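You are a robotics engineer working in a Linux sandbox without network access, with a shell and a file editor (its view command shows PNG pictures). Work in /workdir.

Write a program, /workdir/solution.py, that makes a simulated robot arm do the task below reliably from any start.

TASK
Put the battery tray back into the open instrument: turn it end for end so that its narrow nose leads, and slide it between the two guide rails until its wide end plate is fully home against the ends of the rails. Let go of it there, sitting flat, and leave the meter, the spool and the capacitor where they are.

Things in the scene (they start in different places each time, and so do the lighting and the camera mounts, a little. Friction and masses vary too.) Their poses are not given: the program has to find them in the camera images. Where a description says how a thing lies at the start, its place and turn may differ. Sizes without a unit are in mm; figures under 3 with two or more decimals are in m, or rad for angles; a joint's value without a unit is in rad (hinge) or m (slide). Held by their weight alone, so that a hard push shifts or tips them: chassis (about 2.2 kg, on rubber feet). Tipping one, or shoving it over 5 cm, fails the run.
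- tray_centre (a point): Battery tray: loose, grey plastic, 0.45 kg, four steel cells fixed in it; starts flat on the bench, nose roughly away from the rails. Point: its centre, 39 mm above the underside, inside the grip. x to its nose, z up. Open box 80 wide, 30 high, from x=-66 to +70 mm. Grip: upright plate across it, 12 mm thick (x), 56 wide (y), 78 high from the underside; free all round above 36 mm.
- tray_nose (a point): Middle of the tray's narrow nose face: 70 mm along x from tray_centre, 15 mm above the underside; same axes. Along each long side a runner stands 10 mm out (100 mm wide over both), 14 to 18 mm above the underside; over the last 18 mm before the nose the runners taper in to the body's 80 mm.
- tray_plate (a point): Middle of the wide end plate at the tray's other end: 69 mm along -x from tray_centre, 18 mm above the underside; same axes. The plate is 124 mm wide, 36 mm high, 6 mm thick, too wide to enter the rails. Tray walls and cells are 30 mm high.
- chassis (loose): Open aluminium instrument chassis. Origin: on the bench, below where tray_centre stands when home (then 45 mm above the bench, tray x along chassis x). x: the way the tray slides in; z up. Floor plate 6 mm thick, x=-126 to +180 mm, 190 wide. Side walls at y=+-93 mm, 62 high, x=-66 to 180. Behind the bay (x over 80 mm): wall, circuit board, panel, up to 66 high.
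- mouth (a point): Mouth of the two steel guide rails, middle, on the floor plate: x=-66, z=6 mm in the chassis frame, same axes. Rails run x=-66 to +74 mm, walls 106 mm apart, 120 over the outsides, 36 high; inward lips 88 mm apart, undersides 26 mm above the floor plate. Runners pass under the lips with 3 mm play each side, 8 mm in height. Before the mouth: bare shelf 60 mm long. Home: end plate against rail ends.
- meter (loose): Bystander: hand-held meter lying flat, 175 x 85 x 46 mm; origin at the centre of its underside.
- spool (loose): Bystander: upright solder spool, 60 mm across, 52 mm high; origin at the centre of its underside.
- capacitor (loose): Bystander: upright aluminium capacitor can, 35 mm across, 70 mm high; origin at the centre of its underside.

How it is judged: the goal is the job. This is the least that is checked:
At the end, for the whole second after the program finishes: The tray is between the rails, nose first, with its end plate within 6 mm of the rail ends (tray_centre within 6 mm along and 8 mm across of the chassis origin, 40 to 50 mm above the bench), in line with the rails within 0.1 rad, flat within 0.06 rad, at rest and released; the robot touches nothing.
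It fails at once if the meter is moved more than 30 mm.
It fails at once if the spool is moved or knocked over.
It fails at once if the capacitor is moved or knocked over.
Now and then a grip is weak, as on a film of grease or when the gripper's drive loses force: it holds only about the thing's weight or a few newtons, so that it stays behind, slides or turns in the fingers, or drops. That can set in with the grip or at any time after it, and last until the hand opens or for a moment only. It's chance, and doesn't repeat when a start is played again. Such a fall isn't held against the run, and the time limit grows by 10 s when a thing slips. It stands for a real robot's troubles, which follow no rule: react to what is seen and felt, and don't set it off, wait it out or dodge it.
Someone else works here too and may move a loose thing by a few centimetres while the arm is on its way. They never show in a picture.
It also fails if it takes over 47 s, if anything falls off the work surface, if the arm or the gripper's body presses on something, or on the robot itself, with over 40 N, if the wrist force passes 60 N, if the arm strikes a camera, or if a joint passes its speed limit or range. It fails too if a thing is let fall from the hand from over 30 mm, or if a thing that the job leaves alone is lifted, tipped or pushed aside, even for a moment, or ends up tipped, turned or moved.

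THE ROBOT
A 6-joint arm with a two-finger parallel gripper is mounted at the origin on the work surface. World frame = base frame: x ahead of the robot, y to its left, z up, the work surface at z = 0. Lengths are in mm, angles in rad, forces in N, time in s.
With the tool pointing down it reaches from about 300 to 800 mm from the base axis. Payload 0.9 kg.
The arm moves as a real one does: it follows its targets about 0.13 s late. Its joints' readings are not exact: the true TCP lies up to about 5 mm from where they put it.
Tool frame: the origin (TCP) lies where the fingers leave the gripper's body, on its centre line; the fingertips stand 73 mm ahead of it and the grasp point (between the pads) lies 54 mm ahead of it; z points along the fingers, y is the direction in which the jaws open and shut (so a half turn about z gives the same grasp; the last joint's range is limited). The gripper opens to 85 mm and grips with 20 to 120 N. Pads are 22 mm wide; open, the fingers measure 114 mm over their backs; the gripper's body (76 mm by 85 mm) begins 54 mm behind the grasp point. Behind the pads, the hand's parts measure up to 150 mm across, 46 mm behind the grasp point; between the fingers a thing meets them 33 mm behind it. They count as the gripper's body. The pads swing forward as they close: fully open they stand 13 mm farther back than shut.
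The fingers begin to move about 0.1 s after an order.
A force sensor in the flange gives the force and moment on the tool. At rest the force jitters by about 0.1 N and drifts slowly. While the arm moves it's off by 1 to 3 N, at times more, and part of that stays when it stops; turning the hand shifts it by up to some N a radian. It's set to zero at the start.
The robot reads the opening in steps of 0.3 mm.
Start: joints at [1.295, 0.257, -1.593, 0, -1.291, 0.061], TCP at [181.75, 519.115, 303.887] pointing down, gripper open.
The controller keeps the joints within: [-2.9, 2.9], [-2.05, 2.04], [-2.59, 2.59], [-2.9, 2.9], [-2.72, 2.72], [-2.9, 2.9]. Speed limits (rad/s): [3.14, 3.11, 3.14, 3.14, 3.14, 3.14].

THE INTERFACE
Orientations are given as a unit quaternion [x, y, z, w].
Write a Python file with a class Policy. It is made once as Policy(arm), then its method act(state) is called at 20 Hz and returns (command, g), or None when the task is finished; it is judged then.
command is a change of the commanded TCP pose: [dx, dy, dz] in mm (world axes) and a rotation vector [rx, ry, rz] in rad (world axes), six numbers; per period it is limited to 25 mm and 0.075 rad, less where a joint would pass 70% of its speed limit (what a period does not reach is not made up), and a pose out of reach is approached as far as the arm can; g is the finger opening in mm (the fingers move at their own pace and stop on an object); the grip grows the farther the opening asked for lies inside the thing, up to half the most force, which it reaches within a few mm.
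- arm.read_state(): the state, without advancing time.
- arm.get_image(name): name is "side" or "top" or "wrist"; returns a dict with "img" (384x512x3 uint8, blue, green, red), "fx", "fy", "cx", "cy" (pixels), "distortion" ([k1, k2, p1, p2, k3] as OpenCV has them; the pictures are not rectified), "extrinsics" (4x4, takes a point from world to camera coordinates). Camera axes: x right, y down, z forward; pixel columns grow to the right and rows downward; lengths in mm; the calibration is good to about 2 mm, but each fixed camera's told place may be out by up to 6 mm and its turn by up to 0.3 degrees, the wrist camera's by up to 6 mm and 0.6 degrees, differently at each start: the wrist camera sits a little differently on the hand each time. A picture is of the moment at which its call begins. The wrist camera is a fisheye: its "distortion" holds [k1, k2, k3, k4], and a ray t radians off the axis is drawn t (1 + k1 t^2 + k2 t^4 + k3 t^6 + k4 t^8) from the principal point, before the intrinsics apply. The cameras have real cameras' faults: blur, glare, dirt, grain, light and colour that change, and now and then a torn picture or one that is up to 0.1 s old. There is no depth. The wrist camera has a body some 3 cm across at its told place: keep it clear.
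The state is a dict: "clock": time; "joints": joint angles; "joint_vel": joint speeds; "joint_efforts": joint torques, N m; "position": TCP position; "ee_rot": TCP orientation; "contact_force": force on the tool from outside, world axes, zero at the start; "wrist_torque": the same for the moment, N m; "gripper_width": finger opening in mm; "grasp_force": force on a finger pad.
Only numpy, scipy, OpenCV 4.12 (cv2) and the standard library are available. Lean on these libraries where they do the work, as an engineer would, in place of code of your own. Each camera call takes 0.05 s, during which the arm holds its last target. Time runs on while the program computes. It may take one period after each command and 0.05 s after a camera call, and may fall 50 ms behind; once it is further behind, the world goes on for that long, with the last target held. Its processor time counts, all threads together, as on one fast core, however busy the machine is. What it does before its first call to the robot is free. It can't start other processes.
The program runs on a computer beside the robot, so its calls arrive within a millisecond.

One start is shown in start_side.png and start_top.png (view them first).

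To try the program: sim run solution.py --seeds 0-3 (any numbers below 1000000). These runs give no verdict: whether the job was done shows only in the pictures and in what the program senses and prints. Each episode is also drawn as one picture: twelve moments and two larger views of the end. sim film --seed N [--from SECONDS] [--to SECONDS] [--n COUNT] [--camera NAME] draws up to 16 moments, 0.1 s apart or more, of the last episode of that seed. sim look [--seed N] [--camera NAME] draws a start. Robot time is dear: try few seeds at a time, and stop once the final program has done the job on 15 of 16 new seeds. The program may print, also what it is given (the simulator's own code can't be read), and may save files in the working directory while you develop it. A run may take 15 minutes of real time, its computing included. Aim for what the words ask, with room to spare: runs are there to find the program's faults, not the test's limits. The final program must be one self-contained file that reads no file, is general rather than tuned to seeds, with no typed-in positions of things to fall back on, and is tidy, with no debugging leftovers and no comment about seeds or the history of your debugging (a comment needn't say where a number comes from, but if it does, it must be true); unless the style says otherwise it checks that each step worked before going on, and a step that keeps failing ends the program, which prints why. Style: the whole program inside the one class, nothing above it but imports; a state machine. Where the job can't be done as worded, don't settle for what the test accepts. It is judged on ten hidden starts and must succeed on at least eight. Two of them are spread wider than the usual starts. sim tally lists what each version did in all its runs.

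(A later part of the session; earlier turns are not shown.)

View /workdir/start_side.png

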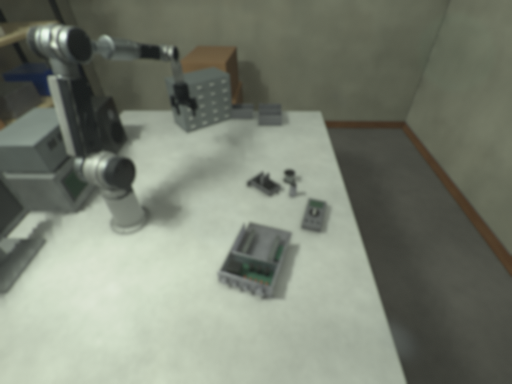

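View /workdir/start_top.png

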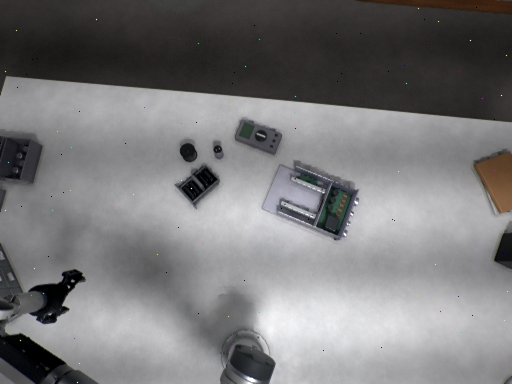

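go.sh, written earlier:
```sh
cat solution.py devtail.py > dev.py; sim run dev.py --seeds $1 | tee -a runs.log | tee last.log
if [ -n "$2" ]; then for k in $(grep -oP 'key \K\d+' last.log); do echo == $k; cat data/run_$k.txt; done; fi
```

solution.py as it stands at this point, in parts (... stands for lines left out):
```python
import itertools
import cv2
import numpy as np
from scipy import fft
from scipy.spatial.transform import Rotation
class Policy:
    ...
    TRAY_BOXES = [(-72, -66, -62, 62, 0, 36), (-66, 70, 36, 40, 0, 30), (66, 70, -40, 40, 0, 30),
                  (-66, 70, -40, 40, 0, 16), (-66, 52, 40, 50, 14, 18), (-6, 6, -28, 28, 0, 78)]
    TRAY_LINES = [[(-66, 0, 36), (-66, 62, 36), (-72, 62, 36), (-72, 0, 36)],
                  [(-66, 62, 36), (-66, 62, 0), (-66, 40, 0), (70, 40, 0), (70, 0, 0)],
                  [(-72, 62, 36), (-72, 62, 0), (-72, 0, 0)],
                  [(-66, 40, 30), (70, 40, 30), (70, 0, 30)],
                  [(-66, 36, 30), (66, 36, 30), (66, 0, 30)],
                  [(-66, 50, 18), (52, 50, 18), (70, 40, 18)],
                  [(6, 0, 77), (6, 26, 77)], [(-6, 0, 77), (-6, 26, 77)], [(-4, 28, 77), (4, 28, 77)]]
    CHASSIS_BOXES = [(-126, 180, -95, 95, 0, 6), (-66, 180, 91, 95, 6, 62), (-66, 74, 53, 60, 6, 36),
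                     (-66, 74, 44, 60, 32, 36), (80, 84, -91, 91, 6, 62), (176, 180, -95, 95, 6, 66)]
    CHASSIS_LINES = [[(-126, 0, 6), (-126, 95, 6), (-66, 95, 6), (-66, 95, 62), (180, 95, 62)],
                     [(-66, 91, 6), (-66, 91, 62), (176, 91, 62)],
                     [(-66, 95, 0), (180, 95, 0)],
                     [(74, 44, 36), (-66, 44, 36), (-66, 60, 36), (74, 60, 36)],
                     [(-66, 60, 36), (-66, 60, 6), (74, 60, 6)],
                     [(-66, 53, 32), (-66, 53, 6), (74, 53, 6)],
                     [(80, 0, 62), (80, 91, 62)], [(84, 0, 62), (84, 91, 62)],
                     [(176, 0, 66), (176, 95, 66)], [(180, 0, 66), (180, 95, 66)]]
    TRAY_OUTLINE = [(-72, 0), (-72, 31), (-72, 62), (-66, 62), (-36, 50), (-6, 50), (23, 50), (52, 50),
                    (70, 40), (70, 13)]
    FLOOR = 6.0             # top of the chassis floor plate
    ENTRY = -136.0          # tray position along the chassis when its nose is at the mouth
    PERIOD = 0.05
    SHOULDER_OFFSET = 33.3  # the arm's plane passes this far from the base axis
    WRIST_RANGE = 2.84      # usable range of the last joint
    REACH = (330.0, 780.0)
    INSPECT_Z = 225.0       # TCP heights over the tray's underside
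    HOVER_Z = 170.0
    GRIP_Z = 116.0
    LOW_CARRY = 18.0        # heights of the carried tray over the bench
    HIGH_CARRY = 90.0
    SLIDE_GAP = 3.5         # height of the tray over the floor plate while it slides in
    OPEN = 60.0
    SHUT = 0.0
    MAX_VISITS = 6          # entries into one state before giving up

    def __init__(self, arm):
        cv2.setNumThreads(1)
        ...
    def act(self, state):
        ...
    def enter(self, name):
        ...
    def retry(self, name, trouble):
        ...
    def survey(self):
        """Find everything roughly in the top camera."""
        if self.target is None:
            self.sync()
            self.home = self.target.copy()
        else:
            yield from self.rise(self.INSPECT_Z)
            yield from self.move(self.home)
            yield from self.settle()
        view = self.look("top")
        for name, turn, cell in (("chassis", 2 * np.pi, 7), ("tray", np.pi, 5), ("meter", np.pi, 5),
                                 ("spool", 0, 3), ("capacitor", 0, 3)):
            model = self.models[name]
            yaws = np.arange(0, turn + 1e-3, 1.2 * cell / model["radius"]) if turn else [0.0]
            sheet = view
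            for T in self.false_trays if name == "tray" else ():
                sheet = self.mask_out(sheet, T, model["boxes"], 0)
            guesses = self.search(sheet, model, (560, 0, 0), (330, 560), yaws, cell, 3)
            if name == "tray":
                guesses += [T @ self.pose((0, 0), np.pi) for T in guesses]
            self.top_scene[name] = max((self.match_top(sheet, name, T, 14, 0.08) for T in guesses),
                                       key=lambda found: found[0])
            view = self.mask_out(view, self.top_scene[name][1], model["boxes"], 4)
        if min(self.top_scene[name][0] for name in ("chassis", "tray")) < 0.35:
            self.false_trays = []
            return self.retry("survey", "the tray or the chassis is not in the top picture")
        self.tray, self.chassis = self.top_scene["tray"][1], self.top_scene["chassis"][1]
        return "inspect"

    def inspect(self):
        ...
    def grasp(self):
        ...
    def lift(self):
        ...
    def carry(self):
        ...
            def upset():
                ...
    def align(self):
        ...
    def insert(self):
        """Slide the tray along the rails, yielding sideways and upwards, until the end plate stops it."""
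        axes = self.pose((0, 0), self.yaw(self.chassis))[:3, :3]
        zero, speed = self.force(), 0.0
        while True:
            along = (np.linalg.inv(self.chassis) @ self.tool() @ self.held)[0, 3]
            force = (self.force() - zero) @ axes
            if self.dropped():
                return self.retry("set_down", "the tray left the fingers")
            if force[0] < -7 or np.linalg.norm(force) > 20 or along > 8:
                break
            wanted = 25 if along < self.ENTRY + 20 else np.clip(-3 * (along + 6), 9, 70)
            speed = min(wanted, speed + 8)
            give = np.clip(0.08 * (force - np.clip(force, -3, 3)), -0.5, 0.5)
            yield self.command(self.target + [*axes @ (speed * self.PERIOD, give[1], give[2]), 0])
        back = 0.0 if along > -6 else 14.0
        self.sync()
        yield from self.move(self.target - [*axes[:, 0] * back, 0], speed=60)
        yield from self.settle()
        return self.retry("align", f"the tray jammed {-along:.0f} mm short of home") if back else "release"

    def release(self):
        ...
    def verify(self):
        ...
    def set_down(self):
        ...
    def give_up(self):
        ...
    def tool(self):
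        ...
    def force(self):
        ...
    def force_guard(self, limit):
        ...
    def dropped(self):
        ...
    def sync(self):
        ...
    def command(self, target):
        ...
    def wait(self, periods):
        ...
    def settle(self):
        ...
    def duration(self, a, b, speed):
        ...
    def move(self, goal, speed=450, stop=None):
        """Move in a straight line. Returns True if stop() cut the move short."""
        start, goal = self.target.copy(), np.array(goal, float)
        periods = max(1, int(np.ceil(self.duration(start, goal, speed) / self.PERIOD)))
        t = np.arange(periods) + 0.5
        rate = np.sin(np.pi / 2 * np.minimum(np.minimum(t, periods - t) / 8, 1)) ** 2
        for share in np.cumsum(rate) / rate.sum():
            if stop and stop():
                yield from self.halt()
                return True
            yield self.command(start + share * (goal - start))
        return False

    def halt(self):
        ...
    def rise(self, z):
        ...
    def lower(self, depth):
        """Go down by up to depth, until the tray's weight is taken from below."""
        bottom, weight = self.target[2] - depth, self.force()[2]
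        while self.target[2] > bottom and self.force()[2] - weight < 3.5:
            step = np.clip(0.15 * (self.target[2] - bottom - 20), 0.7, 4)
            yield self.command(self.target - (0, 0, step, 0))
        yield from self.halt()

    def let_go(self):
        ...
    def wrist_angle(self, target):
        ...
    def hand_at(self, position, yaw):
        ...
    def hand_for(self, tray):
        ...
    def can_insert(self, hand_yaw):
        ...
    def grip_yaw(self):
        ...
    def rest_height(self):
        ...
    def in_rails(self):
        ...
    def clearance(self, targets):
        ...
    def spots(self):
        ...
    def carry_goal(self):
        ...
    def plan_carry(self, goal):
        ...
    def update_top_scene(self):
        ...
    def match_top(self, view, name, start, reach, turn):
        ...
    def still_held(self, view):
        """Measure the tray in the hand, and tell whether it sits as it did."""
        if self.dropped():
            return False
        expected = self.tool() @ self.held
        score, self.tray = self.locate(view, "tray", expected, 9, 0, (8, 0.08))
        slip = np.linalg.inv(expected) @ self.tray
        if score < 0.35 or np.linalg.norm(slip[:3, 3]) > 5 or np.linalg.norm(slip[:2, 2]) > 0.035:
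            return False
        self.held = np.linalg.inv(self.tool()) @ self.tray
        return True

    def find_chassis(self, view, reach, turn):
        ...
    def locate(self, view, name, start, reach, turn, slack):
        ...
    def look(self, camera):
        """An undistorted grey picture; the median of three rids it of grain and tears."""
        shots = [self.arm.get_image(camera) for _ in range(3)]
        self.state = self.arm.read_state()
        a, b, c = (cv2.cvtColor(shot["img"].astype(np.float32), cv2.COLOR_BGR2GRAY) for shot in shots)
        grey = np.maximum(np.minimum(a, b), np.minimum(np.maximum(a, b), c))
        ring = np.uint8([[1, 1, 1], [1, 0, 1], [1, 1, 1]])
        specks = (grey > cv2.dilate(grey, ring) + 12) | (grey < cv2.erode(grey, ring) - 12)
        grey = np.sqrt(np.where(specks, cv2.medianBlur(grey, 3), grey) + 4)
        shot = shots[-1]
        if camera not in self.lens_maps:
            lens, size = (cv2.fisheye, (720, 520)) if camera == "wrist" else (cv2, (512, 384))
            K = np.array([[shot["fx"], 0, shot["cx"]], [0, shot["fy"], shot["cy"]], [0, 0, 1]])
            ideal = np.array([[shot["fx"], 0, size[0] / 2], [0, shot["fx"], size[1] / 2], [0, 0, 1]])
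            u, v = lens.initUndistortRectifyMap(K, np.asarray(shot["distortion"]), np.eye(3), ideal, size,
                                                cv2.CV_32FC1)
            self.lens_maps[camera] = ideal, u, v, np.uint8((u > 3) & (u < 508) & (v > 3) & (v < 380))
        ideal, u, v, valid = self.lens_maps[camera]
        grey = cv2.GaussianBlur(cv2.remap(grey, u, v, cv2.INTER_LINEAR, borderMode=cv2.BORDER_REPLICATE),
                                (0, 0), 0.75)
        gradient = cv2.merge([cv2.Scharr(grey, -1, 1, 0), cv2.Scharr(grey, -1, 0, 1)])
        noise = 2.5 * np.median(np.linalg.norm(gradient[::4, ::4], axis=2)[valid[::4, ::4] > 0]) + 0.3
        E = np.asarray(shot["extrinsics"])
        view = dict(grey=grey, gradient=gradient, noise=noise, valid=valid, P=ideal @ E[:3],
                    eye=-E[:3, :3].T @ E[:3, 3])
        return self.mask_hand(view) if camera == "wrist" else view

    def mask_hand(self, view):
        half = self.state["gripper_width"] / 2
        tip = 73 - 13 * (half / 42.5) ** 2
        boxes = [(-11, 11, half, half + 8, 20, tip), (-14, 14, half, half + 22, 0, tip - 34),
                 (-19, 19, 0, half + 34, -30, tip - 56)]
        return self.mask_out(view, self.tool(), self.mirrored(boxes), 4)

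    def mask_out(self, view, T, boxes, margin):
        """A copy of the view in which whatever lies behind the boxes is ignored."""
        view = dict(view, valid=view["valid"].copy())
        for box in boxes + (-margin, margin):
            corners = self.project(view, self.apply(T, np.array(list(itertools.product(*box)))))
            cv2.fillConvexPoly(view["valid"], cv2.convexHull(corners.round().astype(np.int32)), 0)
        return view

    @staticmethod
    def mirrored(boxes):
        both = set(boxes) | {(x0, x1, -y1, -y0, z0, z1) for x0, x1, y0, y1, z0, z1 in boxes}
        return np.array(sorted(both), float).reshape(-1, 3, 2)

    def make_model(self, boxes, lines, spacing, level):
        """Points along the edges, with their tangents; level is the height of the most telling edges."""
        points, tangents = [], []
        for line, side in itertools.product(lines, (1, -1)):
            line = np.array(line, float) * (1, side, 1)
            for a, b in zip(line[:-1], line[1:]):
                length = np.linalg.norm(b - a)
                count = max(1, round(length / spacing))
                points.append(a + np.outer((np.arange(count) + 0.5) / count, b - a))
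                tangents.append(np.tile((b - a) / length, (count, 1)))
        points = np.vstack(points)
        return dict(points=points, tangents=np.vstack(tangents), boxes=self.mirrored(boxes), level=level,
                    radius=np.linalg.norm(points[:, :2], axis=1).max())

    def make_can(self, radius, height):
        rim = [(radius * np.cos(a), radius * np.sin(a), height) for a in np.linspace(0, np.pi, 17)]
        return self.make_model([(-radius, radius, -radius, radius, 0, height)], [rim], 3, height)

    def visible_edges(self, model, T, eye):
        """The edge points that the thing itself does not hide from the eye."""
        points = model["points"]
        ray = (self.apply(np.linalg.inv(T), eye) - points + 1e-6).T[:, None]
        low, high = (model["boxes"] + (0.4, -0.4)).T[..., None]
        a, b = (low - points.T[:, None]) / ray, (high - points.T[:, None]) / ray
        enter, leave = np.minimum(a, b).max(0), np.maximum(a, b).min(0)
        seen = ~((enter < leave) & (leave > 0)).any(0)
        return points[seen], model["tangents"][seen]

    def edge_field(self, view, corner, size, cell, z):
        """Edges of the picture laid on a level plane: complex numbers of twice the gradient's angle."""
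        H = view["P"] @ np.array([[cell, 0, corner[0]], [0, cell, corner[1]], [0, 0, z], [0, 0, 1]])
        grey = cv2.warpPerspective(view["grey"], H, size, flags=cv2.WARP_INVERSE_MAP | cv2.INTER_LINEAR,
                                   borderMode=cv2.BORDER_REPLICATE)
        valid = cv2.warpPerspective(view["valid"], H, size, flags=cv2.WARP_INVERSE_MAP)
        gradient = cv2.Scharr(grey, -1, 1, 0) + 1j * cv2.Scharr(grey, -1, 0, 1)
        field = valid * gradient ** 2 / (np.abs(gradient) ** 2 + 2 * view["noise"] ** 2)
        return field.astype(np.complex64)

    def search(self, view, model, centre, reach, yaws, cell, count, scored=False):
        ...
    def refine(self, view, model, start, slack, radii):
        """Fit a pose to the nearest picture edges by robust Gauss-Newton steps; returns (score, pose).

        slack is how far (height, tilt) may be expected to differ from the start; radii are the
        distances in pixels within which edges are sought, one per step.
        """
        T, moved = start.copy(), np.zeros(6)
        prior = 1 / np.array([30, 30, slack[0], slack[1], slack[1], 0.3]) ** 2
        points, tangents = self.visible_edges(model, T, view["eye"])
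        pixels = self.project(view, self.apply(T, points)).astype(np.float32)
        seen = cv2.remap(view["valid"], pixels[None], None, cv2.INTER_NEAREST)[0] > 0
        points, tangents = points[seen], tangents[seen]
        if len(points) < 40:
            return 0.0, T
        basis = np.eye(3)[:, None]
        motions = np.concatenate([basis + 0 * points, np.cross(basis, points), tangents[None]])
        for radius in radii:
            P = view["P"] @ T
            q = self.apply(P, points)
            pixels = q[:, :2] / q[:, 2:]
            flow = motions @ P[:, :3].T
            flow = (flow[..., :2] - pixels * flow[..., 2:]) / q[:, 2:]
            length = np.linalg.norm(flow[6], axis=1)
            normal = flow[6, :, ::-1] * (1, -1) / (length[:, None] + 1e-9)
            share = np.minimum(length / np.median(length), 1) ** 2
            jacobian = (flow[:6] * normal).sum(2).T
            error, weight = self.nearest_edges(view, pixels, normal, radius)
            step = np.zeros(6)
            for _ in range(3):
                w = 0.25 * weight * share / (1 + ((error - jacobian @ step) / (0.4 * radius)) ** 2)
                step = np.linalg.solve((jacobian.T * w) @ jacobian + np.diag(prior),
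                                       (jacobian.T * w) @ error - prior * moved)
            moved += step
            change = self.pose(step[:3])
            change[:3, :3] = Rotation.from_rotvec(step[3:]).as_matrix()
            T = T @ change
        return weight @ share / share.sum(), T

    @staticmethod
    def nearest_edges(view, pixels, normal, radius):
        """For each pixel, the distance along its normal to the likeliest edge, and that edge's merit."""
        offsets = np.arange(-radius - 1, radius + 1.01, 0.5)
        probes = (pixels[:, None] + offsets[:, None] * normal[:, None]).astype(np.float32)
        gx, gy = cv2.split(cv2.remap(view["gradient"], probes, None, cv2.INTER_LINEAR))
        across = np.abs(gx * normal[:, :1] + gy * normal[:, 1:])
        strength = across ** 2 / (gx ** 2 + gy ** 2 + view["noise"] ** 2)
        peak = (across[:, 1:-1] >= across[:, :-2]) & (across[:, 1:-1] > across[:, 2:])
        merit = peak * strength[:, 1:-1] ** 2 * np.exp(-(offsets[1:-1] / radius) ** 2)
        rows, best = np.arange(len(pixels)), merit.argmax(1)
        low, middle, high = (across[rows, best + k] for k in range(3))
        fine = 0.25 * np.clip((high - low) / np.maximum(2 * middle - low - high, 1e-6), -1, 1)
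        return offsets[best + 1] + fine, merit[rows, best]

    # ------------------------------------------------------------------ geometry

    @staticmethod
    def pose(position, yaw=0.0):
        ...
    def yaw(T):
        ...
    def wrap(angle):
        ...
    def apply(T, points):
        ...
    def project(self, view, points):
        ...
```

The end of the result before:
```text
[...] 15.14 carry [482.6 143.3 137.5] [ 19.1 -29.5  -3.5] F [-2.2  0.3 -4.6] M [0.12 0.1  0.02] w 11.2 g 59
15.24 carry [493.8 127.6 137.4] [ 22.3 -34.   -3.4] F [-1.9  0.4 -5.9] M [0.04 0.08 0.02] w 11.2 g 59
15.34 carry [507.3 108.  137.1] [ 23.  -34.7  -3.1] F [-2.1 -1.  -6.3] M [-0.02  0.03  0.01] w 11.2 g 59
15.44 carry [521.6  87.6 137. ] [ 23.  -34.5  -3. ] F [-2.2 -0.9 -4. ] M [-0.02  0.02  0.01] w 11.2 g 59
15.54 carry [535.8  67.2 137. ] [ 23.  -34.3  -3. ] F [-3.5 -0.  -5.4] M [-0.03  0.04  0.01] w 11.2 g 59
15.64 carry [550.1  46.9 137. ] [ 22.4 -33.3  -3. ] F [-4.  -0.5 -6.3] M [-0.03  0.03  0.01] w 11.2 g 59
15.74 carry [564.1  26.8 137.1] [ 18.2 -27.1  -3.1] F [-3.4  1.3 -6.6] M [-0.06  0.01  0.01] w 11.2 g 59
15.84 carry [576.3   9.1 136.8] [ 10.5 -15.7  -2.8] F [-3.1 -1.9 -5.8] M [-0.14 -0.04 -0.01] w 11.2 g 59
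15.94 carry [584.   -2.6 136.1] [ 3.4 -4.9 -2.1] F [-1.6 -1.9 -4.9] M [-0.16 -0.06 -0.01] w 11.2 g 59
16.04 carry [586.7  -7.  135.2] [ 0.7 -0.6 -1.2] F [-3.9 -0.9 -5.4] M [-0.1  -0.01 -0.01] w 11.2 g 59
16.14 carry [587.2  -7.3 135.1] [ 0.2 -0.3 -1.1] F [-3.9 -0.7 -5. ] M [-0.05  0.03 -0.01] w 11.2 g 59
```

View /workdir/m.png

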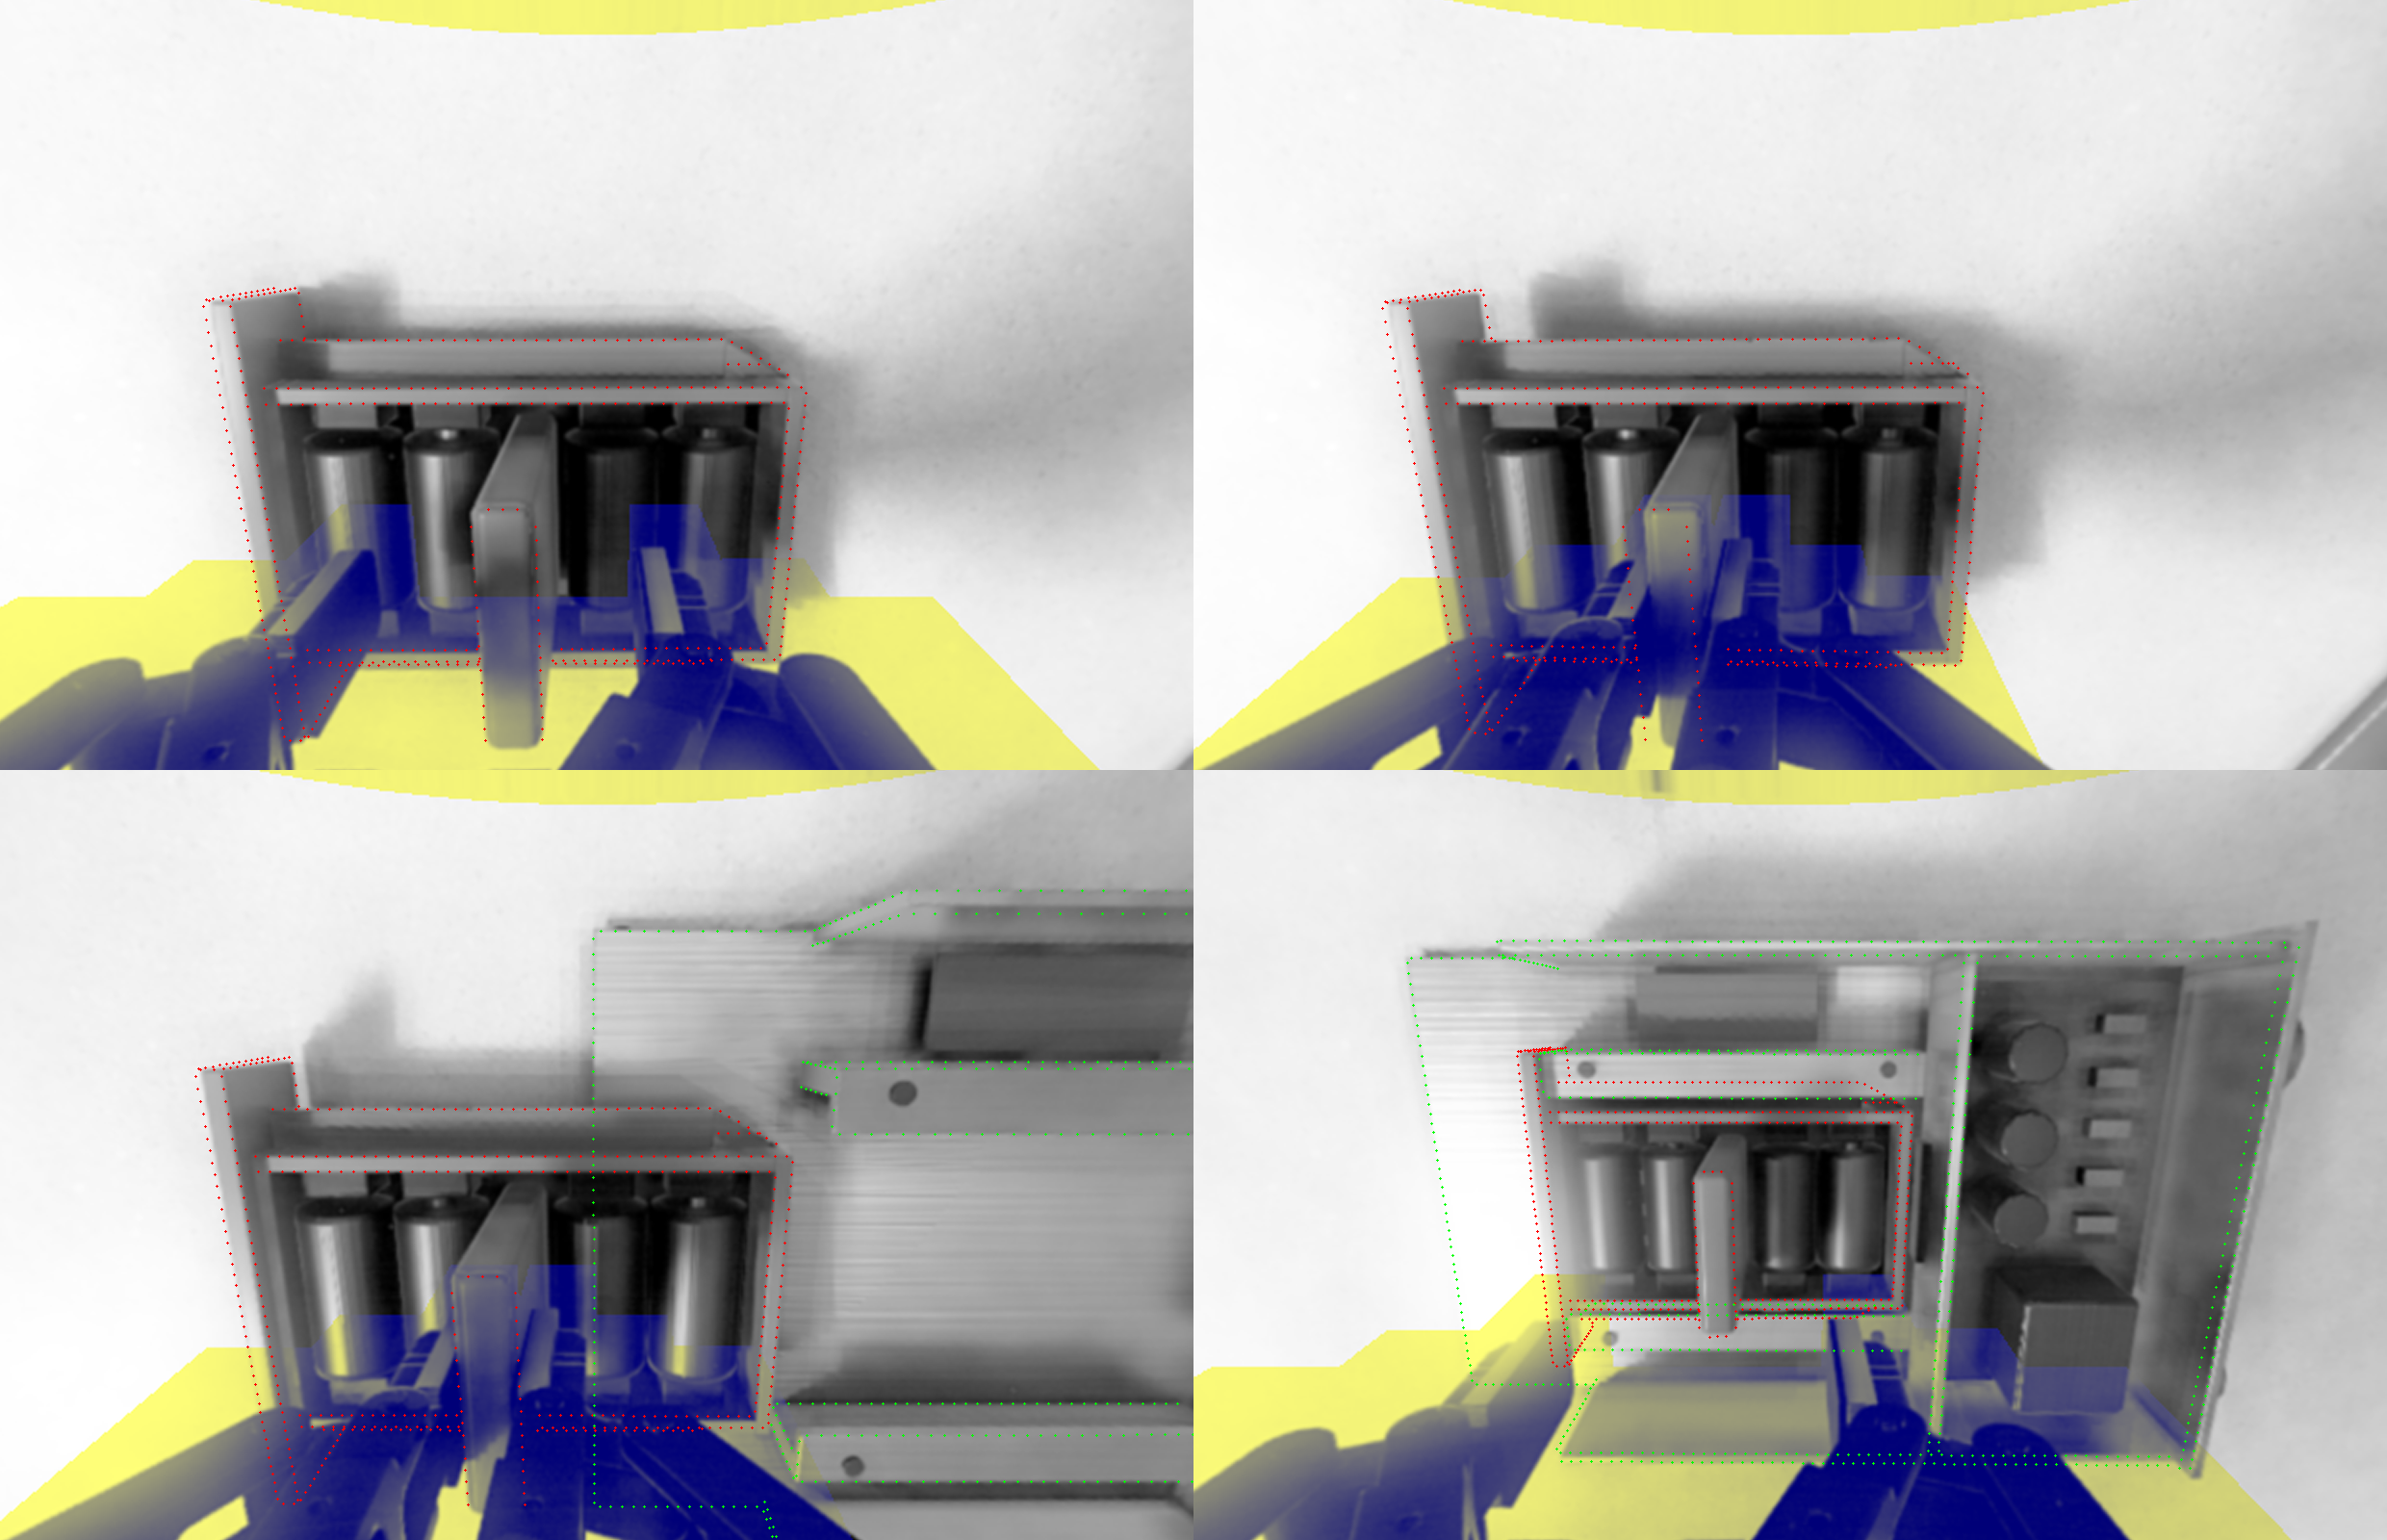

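```bash
cd /workdir; python3 - <<'E'
s=open('solution.py').read()
def rep(a,b):
    global s
    assert s.count(a)==1,(a,s.count(a)); s=s.replace(a,b)
rep('''[(6, 0, 77), (6, 26, 77)], [(-6, 0, 77), (-6, 26, 77)], [(-4, 28, 77), (4, 28, 77)]]''',
'''[(5.7, 0, 77.7), (5.7, 26, 77.7)], [(-5.7, 0, 77.7), (-5.7, 26, 77.7)],
                  [(5.7, 27.7, 30), (5.7, 27.7, 76)], [(-5.7, 27.7, 30), (-5.7, 27.7, 76)]]''')
rep('''        view = dict(grey=grey, gradient=gradient, noise=noise, valid=valid, P=ideal @ E[:3],
                    eye=-E[:3, :3].T @ E[:3, 3])''','''        view = dict(grey=grey, gradient=gradient, noise=noise, frame=valid, valid=valid, occluders=[],
                    P=ideal @ E[:3], eye=-E[:3, :3].T @ E[:3, 3])''')
rep('''self.mirrored(boxes), 4)''','''self.mirrored(boxes), 3)''')
rep('''        view = dict(view, valid=view["valid"].copy())
        for box in boxes + (-margin, margin):''','''        boxes = boxes + (-margin, margin)
        view = dict(view, valid=view["valid"].copy(), occluders=view["occluders"] + [(T, boxes)])
        for box in boxes:''')
a=s.index('    def visible_edges'); b=s.index('    def edge_field')
s=s[:a]+'''    @staticmethod
    def hidden(points, eye, boxes):
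        """Which points have a box between them and the eye."""
        ray = (eye - points + 1e-6).T[:, None]
        a, b = (boxes.T[..., None] - points.T[:, None]) / ray
        enter, leave = np.minimum(a, b).max(0), np.maximum(a, b).min(0)
        return ((enter < leave) & (leave > 0)).any(0)

    def visible_edges(self, model, T, eye):
        """The edge points that the thing itself does not hide from the eye."""
        seen = ~self.hidden(model["points"], self.apply(np.linalg.inv(T), eye), model["boxes"] + (0.6, -0.6))
        return model["points"][seen], model["tangents"][seen]

'''+s[b:]
rep('''        pixels = self.project(view, self.apply(T, points)).astype(np.float32)
        seen = cv2.remap(view["valid"], pixels[None], None, cv2.INTER_NEAREST)[0] > 0
''','''        world = self.apply(T, points)
        pixels = self.project(view, world).astype(np.float32)
        seen = cv2.remap(view["frame"], pixels[None], None, cv2.INTER_NEAREST)[0] > 0
        for U, boxes in view["occluders"]:
            inverse = np.linalg.inv(U)
            seen &= ~self.hidden(self.apply(inverse, world), self.apply(inverse, view["eye"]), boxes)
''')
rep('''        self.sync()
        yield from self.move(self.target - [*axes''','''        yield from self.halt()
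        yield from self.move(self.target - [*axes''')
rep('np.linalg.norm(slip[:3, 3]) > 5 or np.linalg.norm(slip[:2, 2]) > 0.035','np.linalg.norm(slip[:3, 3]) > 7 or np.linalg.norm(slip[:2, 2]) > 0.08')
rep('SLIDE_GAP = 3.5','SLIDE_GAP = 3.0')
open('solution.py','w').write(s)
E
bash go.sh 0,6,9,13 v
```

```text
seed 0: ran (20.22 s, 0.97 s of it while the program computed)
  peaks (forces smoothed over 0.04 s; joint_speed as a share of its limit): {'wrist_N': 12.58, 'joint_speed': 0.24}
  printed:
    The tray is home, 2.2 mm from the rail ends.
    key 332263
seed 6: ran (19.2 s, 1.15 s of it while the program computed)
  peaks (forces smoothed over 0.04 s; joint_speed as a share of its limit): {'wrist_N': 8.95, 'joint_speed': 0.26}
  printed:
    The tray is home, 1.9 mm from the rail ends.
    key 026138
seed 9: ran (29.72 s, 1.27 s of it while the program computed)
  peaks (forces smoothed over 0.04 s; joint_speed as a share of its limit): {'wrist_N': 13.69, 'joint_speed': 0.54}; upsets: ['tray was moved 22 mm at 1.8 s']
  printed:
    13.0 s, insert: the tray jammed 141 mm short of home
    15.7 s, insert: the tray jammed 141 mm short of home
    18.3 s, insert: the tray jammed 141 mm short of home
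    21.0 s, insert: the tray jammed 141 mm short of home
    23.6 s, insert: the tray jammed 141 mm short of home
    26.3 s, insert: the tray jammed 141 mm short of home
    Giving up; the last trouble was in insert: the tray jammed 141 mm short of home.
    key 533081
seed 13: ran (18.57 s, 0.92 s of it while the program computed)
  peaks (forces smoothed over 0.04 s; joint_speed as a share of its limit): {'wrist_N': 10.36, 'joint_speed': 0.25}; upsets: ['tray was moved 32 mm at 1.4 s']
  printed:
    The tray is home, 2.0 mm from the rail ends.
    key 332958
seed 0 drawn, picture: /workdir/pics/film_22_0.png
seed 6 drawn, picture: /workdir/pics/film_22_6.png
seed 9 drawn, picture: /workdir/pics/film_22_9.png
seed 13 drawn, picture: /workdir/pics/film_22_13.png
4 run
== 332263
0.15 {'chassis': (0.57, [583.0, -217.0], -1.849), 'tray': (0.6, [538.0, 395.0], -1.201), 'meter': (0.62, [825.0, 68.0], 1.442), 'spool': (0.85, [743.0, 294.0], -0.08), 'capacitor': (0.44, [761.0, 132.0], 0.08)}
0.15 -> inspect
2.24   fit tray 0.84 [530.7, 387.1, -0.2, -0.008, 0.012, -1.28] rel tool [-10.2, 5.5, 227.1] 0.43s
2.24 -> grasp
3.62   fit tray 0.79 [530.8, 386.7, -0.3, -0.003, 0.015, -1.281] rel tool [-0.7, -0.2, 170.9] 0.03s
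4.83   fit tray 0.75 [531.8, 386.1, -0.4, 0.014, 0.015, -1.282] rel tool [0.4, 0.2, 117.0] 0.04s
5.58   fit tray 0.75 [532.6, 384.6, -0.1, 0.011, -0.002, -1.28] rel tool [0.3, 2.0, 116.9] 0.04s
5.58 -> lift
6.58   fit tray 0.76 [531.9, 384.2, 16.9, 0.011, 0.014, -1.283] rel tool [0.3, 1.8, 117.1] 0.04s
6.58 -> carry
6.72   plan [[531.22, 385.95, 134.0, 0.29], [531.22, 385.95, 206.0, 0.29], [638.92, -41.12, 206.0, -0.28], [638.92, -41.12, 134.0, -0.28]]
10.63 {'chassis': (0.57, [589.0, -217.0], -1.849), 'tray': (0.6, [538.0, 395.0], -1.201), 'meter': (0.62, [825.0, 68.0], 1.442), 'spool': (0.85, [743.0, 294.0], -0.08), 'capacitor': (0.44, [761.0, 132.0], 0.08)}
10.63 -> align
10.78   fit tray 0.73 [638.4, -42.4, 18.1, -0.008, 0.016, -1.848] rel tool [-0.4, 1.7, 116.7] 0.04s
10.78   fit chassis 0.58 [576.5, -221.7, -0.8, 0.002, 0.003, -1.855] rel tool [-189.5, 9.3, 18.3, -0.01, 0.013, 0.007] 0.19s
12.17   fit tray 0.72 [617.3, -81.5, 8.1, -0.003, 0.018, -1.855] rel tool [-0.3, 1.6, 117.0] 0.04s
12.17   fit chassis 0.58 [575.8, -222.3, -0.8, -0.0, 0.006, -1.858] rel tool [-146.8, -0.1, 8.0, -0.003, 0.012, 0.003] 0.06s
12.52 -> insert
16.97 -> release
17.77 -> verify
18.87   fit tray 0.71 [575.9, -220.8, 6.4, -0.002, 0.013, -1.86] rel tool [-0.2, -0.1, 198.8] 0.05s
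18.87   fit chassis 0.53 [574.9, -222.6, -0.4, -0.007, 0.033, -1.859] rel tool [-2.2, 0.4, 6.8, 0.005, -0.02, -0.001] 0.06s
18.87 -> done
== 026138
0.15 {'chassis': (0.64, [613.0, -340.0], -1.64), 'tray': (0.7, [617.0, 243.0], -1.121), 'meter': (0.65, [830.0, -20.0], 1.903), 'spool': (0.94, [722.0, 285.0], -0.04), 'capacitor': (0.93, [749.0, 195.0], -0.04)}
0.15 -> inspect
2.77   fit tray 0.73 [617.8, 237.5, 2.2, -0.003, 0.001, -1.092] rel tool [-2.3, 5.8, 224.7] 0.30s
2.77 -> grasp
4.21   fit tray 0.73 [618.1, 237.2, 2.1, -0.003, 0.002, -1.09] rel tool [-0.4, 0.5, 168.5] 0.05s
5.41   fit tray 0.69 [618.0, 236.6, 1.9, -0.014, 0.003, -1.092] rel tool [-0.7, 0.5, 114.7] 0.04s
6.16   fit tray 0.68 [619.2, 235.1, 1.6, -0.009, 0.012, -1.09] rel tool [-0.6, 2.2, 115.1] 0.03s
6.16 -> lift
7.21   fit tray 0.72 [618.5, 234.7, 18.6, -0.009, 0.01, -1.09] rel tool [-0.6, 2.3, 115.3] 0.04s
7.21 -> carry
7.36   plan [[618.28, 237.1, 134.0, 0.48], [618.28, 237.1, 134.0, 0.48], [618.28, 237.1, 134.0, 0.48], [629.38, -157.24, 134.0, -0.07]]
9.68 {'chassis': (0.64, [616.0, -340.0], -1.64), 'tray': (0.7, [617.0, 243.0], -1.121), 'meter': (0.65, [830.0, -20.0], 1.945), 'spool': (0.94, [722.0, 285.0], -0.04), 'capacitor': (0.93, [749.0, 195.0], -0.04)}
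9.68 -> align
9.82   fit tray 0.76 [628.8, -159.3, 19.9, -0.005, 0.001, -1.639] rel tool [-0.5, 2.3, 115.0] 0.04s
9.82   fit chassis 0.49 [613.3, -339.7, 1.5, -0.004, 0.002, -1.643] rel tool [-181.0, 2.4, 18.1, -0.001, -0.001, 0.004] 0.19s
11.09   fit tray 0.74 [623.8, -194.0, 10.4, -0.008, 0.0, -1.643] rel tool [-0.5, 2.3, 115.1] 0.04s
11.09   fit chassis 0.53 [613.1, -339.7, 1.9, -0.005, 0.002, -1.642] rel tool [-146.1, 0.3, 8.2, -0.003, -0.002, -0.001] 0.06s
11.44 -> insert
15.94 -> release
16.74 -> verify
17.84   fit tray 0.72 [613.0, -338.4, 8.2, -0.024, 0.004, -1.643] rel tool [-0.8, 0.8, 197.2] 0.04s
17.84   fit chassis 0.57 [612.3, -340.0, 1.7, -0.007, 0.025, -1.645] rel tool [-1.9, 0.5, 6.4, -0.017, -0.021, 0.002] 0.06s
17.84 -> done
== 533081
0.15 {'chassis': (0.66, [490.0, -355.0], -1.433), 'tray': (0.66, [571.0, 263.0], -2.47), 'meter': (0.71, [762.0, 5.0], 1.63), 'spool': (0.85, [758.0, 288.0], -0.08), 'capacitor': (0.91, [713.0, 171.0], 0.08)}
0.15 -> inspect
2.64   fit tray 0.62 [546.0, 245.8, -0.9, 0.006, 0.029, 0.653] rel tool [1.3, -30.8, 226.7] 0.45s
2.64 -> grasp
4.08   fit tray 0.63 [545.9, 244.6, -1.4, 0.0, 0.032, 0.653] rel tool [-0.6, -2.8, 172.1] 0.05s
5.28   fit tray 0.58 [546.7, 244.7, -1.8, 0.005, 0.024, 0.655] rel tool [-0.5, -1.7, 118.6] 0.04s
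6.03   fit tray 0.61 [547.9, 245.5, -4.2, 0.014, 0.017, 0.65] rel tool [-0.6, -0.3, 120.9] 0.05s
6.03 -> lift
7.03   fit tray 0.61 [547.4, 245.1, 12.8, 0.012, 0.033, 0.648] rel tool [-0.7, -0.3, 121.1] 0.02s
7.03 -> carry
7.18   plan [[547.51, 245.8, 134.0, 2.22], [547.51, 245.8, 134.0, 2.22], [547.51, 245.8, 134.0, 2.22], [468.81, -176.1, 134.0, 0.14]]
9.79 {'chassis': (0.66, [493.0, -355.0], -1.433), 'tray': (0.66, [571.0, 263.0], -2.47), 'meter': (0.71, [762.0, 5.0], 1.63), 'spool': (0.85, [758.0, 288.0], -0.08), 'capacitor': (0.91, [710.0, 168.0], 0.08)}
9.79 -> align
9.94   fit tray 0.59 [470.2, -175.3, 13.1, 0.065, 0.03, -1.434] rel tool [1.2, -0.2, 121.6] 0.03s
9.94   fit chassis 0.57 [483.0, -363.0, 0.0, 0.006, -0.001, -1.403] rel tool [-187.1, 18.7, 13.1, 0.06, 0.03, -0.03] 0.19s
11.32   fit tray 0.59 [458.4, -219.2, 8.5, 0.065, 0.03, -1.404] rel tool [1.2, -0.1, 121.9] 0.04s
11.32   fit chassis 0.59 [483.0, -363.0, 0.1, 0.006, 0.001, -1.404] rel tool [-145.9, -0.3, 8.3, 0.058, 0.029, -0.0] 0.07s
11.72 -> insert
13.03 -> align
13.18   fit tray 0.58 [457.5, -210.5, 9.9, 0.063, 0.031, -1.403] rel tool [1.1, -0.2, 121.8] 0.04s
13.18   fit chassis 0.61 [482.9, -363.0, -0.1, 0.006, -0.0, -1.404] rel tool [-154.6, 0.3, 10.0, 0.057, 0.031, 0.001] 0.19s
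14.05   fit tray 0.58 [459.0, -218.8, 9.0, 0.066, 0.029, -1.404] rel tool [1.1, -0.2, 121.8] 0.03s
14.05   fit chassis 0.60 [483.0, -362.9, 0.0, 0.007, 0.002, -1.403] rel tool [-146.1, 0.3, 8.8, 0.059, 0.028, -0.0] 0.06s
14.35 -> insert
15.70 -> align
15.85   fit tray 0.58 [456.7, -210.8, 9.4, 0.064, 0.031, -1.404] rel tool [1.2, -0.2, 121.7] 0.04s
15.85   fit chassis 0.61 [483.0, -363.1, 0.1, 0.006, 0.0, -1.404] rel tool [-154.6, -0.5, 9.2, 0.058, 0.031, -0.001] 0.20s
16.74   fit tray 0.58 [458.8, -218.9, 9.3, 0.065, 0.03, -1.403] rel tool [1.2, -0.2, 121.7] 0.04s
16.74   fit chassis 0.58 [483.0, -363.0, 0.0, 0.007, 0.001, -1.403] rel tool [-146.2, 0.2, 9.1, 0.058, 0.028, 0.0] 0.06s
17.04 -> insert
18.34 -> align
18.49   fit tray 0.58 [456.8, -210.9, 9.5, 0.063, 0.031, -1.403] rel tool [1.1, -0.2, 121.7] 0.03s
18.49   fit chassis 0.62 [482.9, -363.1, 0.0, 0.006, 0.0, -1.403] rel tool [-154.4, -0.4, 9.4, 0.057, 0.031, -0.0] 0.21s
19.39   fit tray 0.59 [458.8, -218.8, 9.2, 0.065, 0.03, -1.403] rel tool [1.2, -0.2, 121.8] 0.04s
19.39   fit chassis 0.60 [482.9, -363.1, 0.0, 0.007, 0.001, -1.403] rel tool [-146.3, 0.3, 8.9, 0.058, 0.028, 0.0] 0.07s
19.69 -> insert
21.04 -> align
21.19   fit tray 0.59 [456.9, -210.9, 9.3, 0.064, 0.031, -1.404] rel tool [1.2, -0.2, 121.7] 0.03s
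21.19   fit chassis 0.61 [482.9, -363.0, 0.0, 0.006, 0.001, -1.404] rel tool [-154.3, -0.3, 9.1, 0.057, 0.03, -0.001] 0.18s
22.00   fit tray 0.59 [458.8, -218.8, 9.4, 0.066, 0.03, -1.403] rel tool [1.2, -0.2, 121.7] 0.03s
22.00   fit chassis 0.58 [483.0, -363.2, -0.0, 0.006, 0.001, -1.404] rel tool [-146.4, 0.2, 9.2, 0.06, 0.029, -0.0] 0.06s
22.30 -> insert
23.60 -> align
23.75   fit tray 0.58 [456.7, -211.0, 9.3, 0.064, 0.03, -1.403] rel tool [1.2, -0.1, 121.8] 0.04s
23.75   fit chassis 0.62 [483.0, -363.1, 0.1, 0.006, 0.001, -1.403] rel tool [-154.4, -0.4, 9.1, 0.058, 0.03, -0.0] 0.20s
24.62   fit tray 0.59 [458.7, -218.9, 9.4, 0.065, 0.029, -1.403] rel tool [1.2, -0.2, 121.8] 0.04s
24.62   fit chassis 0.58 [483.0, -363.3, -0.0, 0.006, 0.001, -1.403] rel tool [-146.4, 0.2, 9.3, 0.059, 0.029, 0.0] 0.06s
24.92 -> insert
26.27 -> align
28.42 -> done
== 332958
0.15 {'chassis': (0.58, [589.0, -88.0], -1.721), 'tray': (0.62, [490.0, 374.0], -1.752), 'meter': (0.77, [810.0, 12.0], 1.419), 'spool': (0.78, [704.0, 294.0], -0.08), 'capacitor': (0.91, [731.0, 183.0], 0.08)}
0.15 -> inspect
2.42   fit tray 0.81 [471.4, 352.8, 0.3, 0.005, -0.011, -1.771] rel tool [-14.2, 24.8, 225.9] 0.34s
2.42 -> grasp
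3.94   fit tray 0.78 [471.0, 353.1, 0.6, 0.005, -0.002, -1.773] rel tool [-0.2, 0.8, 170.0] 0.05s
5.14   fit tray 0.75 [470.8, 352.9, 0.1, 0.008, -0.006, -1.773] rel tool [-0.1, 0.7, 116.6] 0.04s
5.89   fit tray 0.73 [470.5, 349.7, 0.0, 0.012, 0.01, -1.78] rel tool [-0.1, 4.2, 116.9] 0.04s
5.89 -> lift
6.89   fit tray 0.77 [470.8, 348.9, 17.3, 0.038, -0.006, -1.775] rel tool [1.0, 4.1, 116.7] 0.03s
6.89 -> carry
7.04   plan [[470.78, 353.3, 134.0, -0.2], [470.78, 353.3, 134.0, -0.2], [470.78, 353.3, 134.0, -0.2], [612.79, 95.2, 134.0, -0.15]]
8.97 {'chassis': (0.58, [586.0, -88.0], -1.721), 'tray': (0.62, [490.0, 374.0], -1.752), 'meter': (0.77, [810.0, 12.0], 1.419), 'spool': (0.78, [704.0, 294.0], -0.08), 'capacitor': (0.91, [734.0, 186.0], 0.08)}
8.97 -> align
9.12   fit tray 0.75 [613.5, 91.4, 18.3, 0.044, -0.006, -1.722] rel tool [1.2, 4.0, 116.7] 0.04s
9.12   fit chassis 0.51 [579.3, -95.7, 1.3, -0.008, -0.004, -1.714] rel tool [-190.0, 7.1, 17.9, 0.052, -0.001, -0.008] 0.20s
10.52   fit tray 0.76 [600.2, 48.7, 9.0, 0.044, -0.006, -1.714] rel tool [1.3, 4.0, 116.8] 0.04s
10.52   fit chassis 0.57 [578.8, -97.0, 1.0, -0.012, -0.003, -1.715] rel tool [-147.2, 0.2, 8.4, 0.056, -0.003, 0.001] 0.06s
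10.87 -> insert
15.32 -> release
16.12 -> verify
17.22   fit tray 0.71 [579.3, -96.0, 7.2, 0.016, -0.002, -1.716] rel tool [1.5, 2.7, 198.1] 0.05s
17.22   fit chassis 0.57 [579.0, -97.9, 0.8, 0.002, 0.02, -1.716] rel tool [-2.0, 0.0, 6.3, 0.014, -0.022, -0.0] 0.07s
17.22 -> done
```

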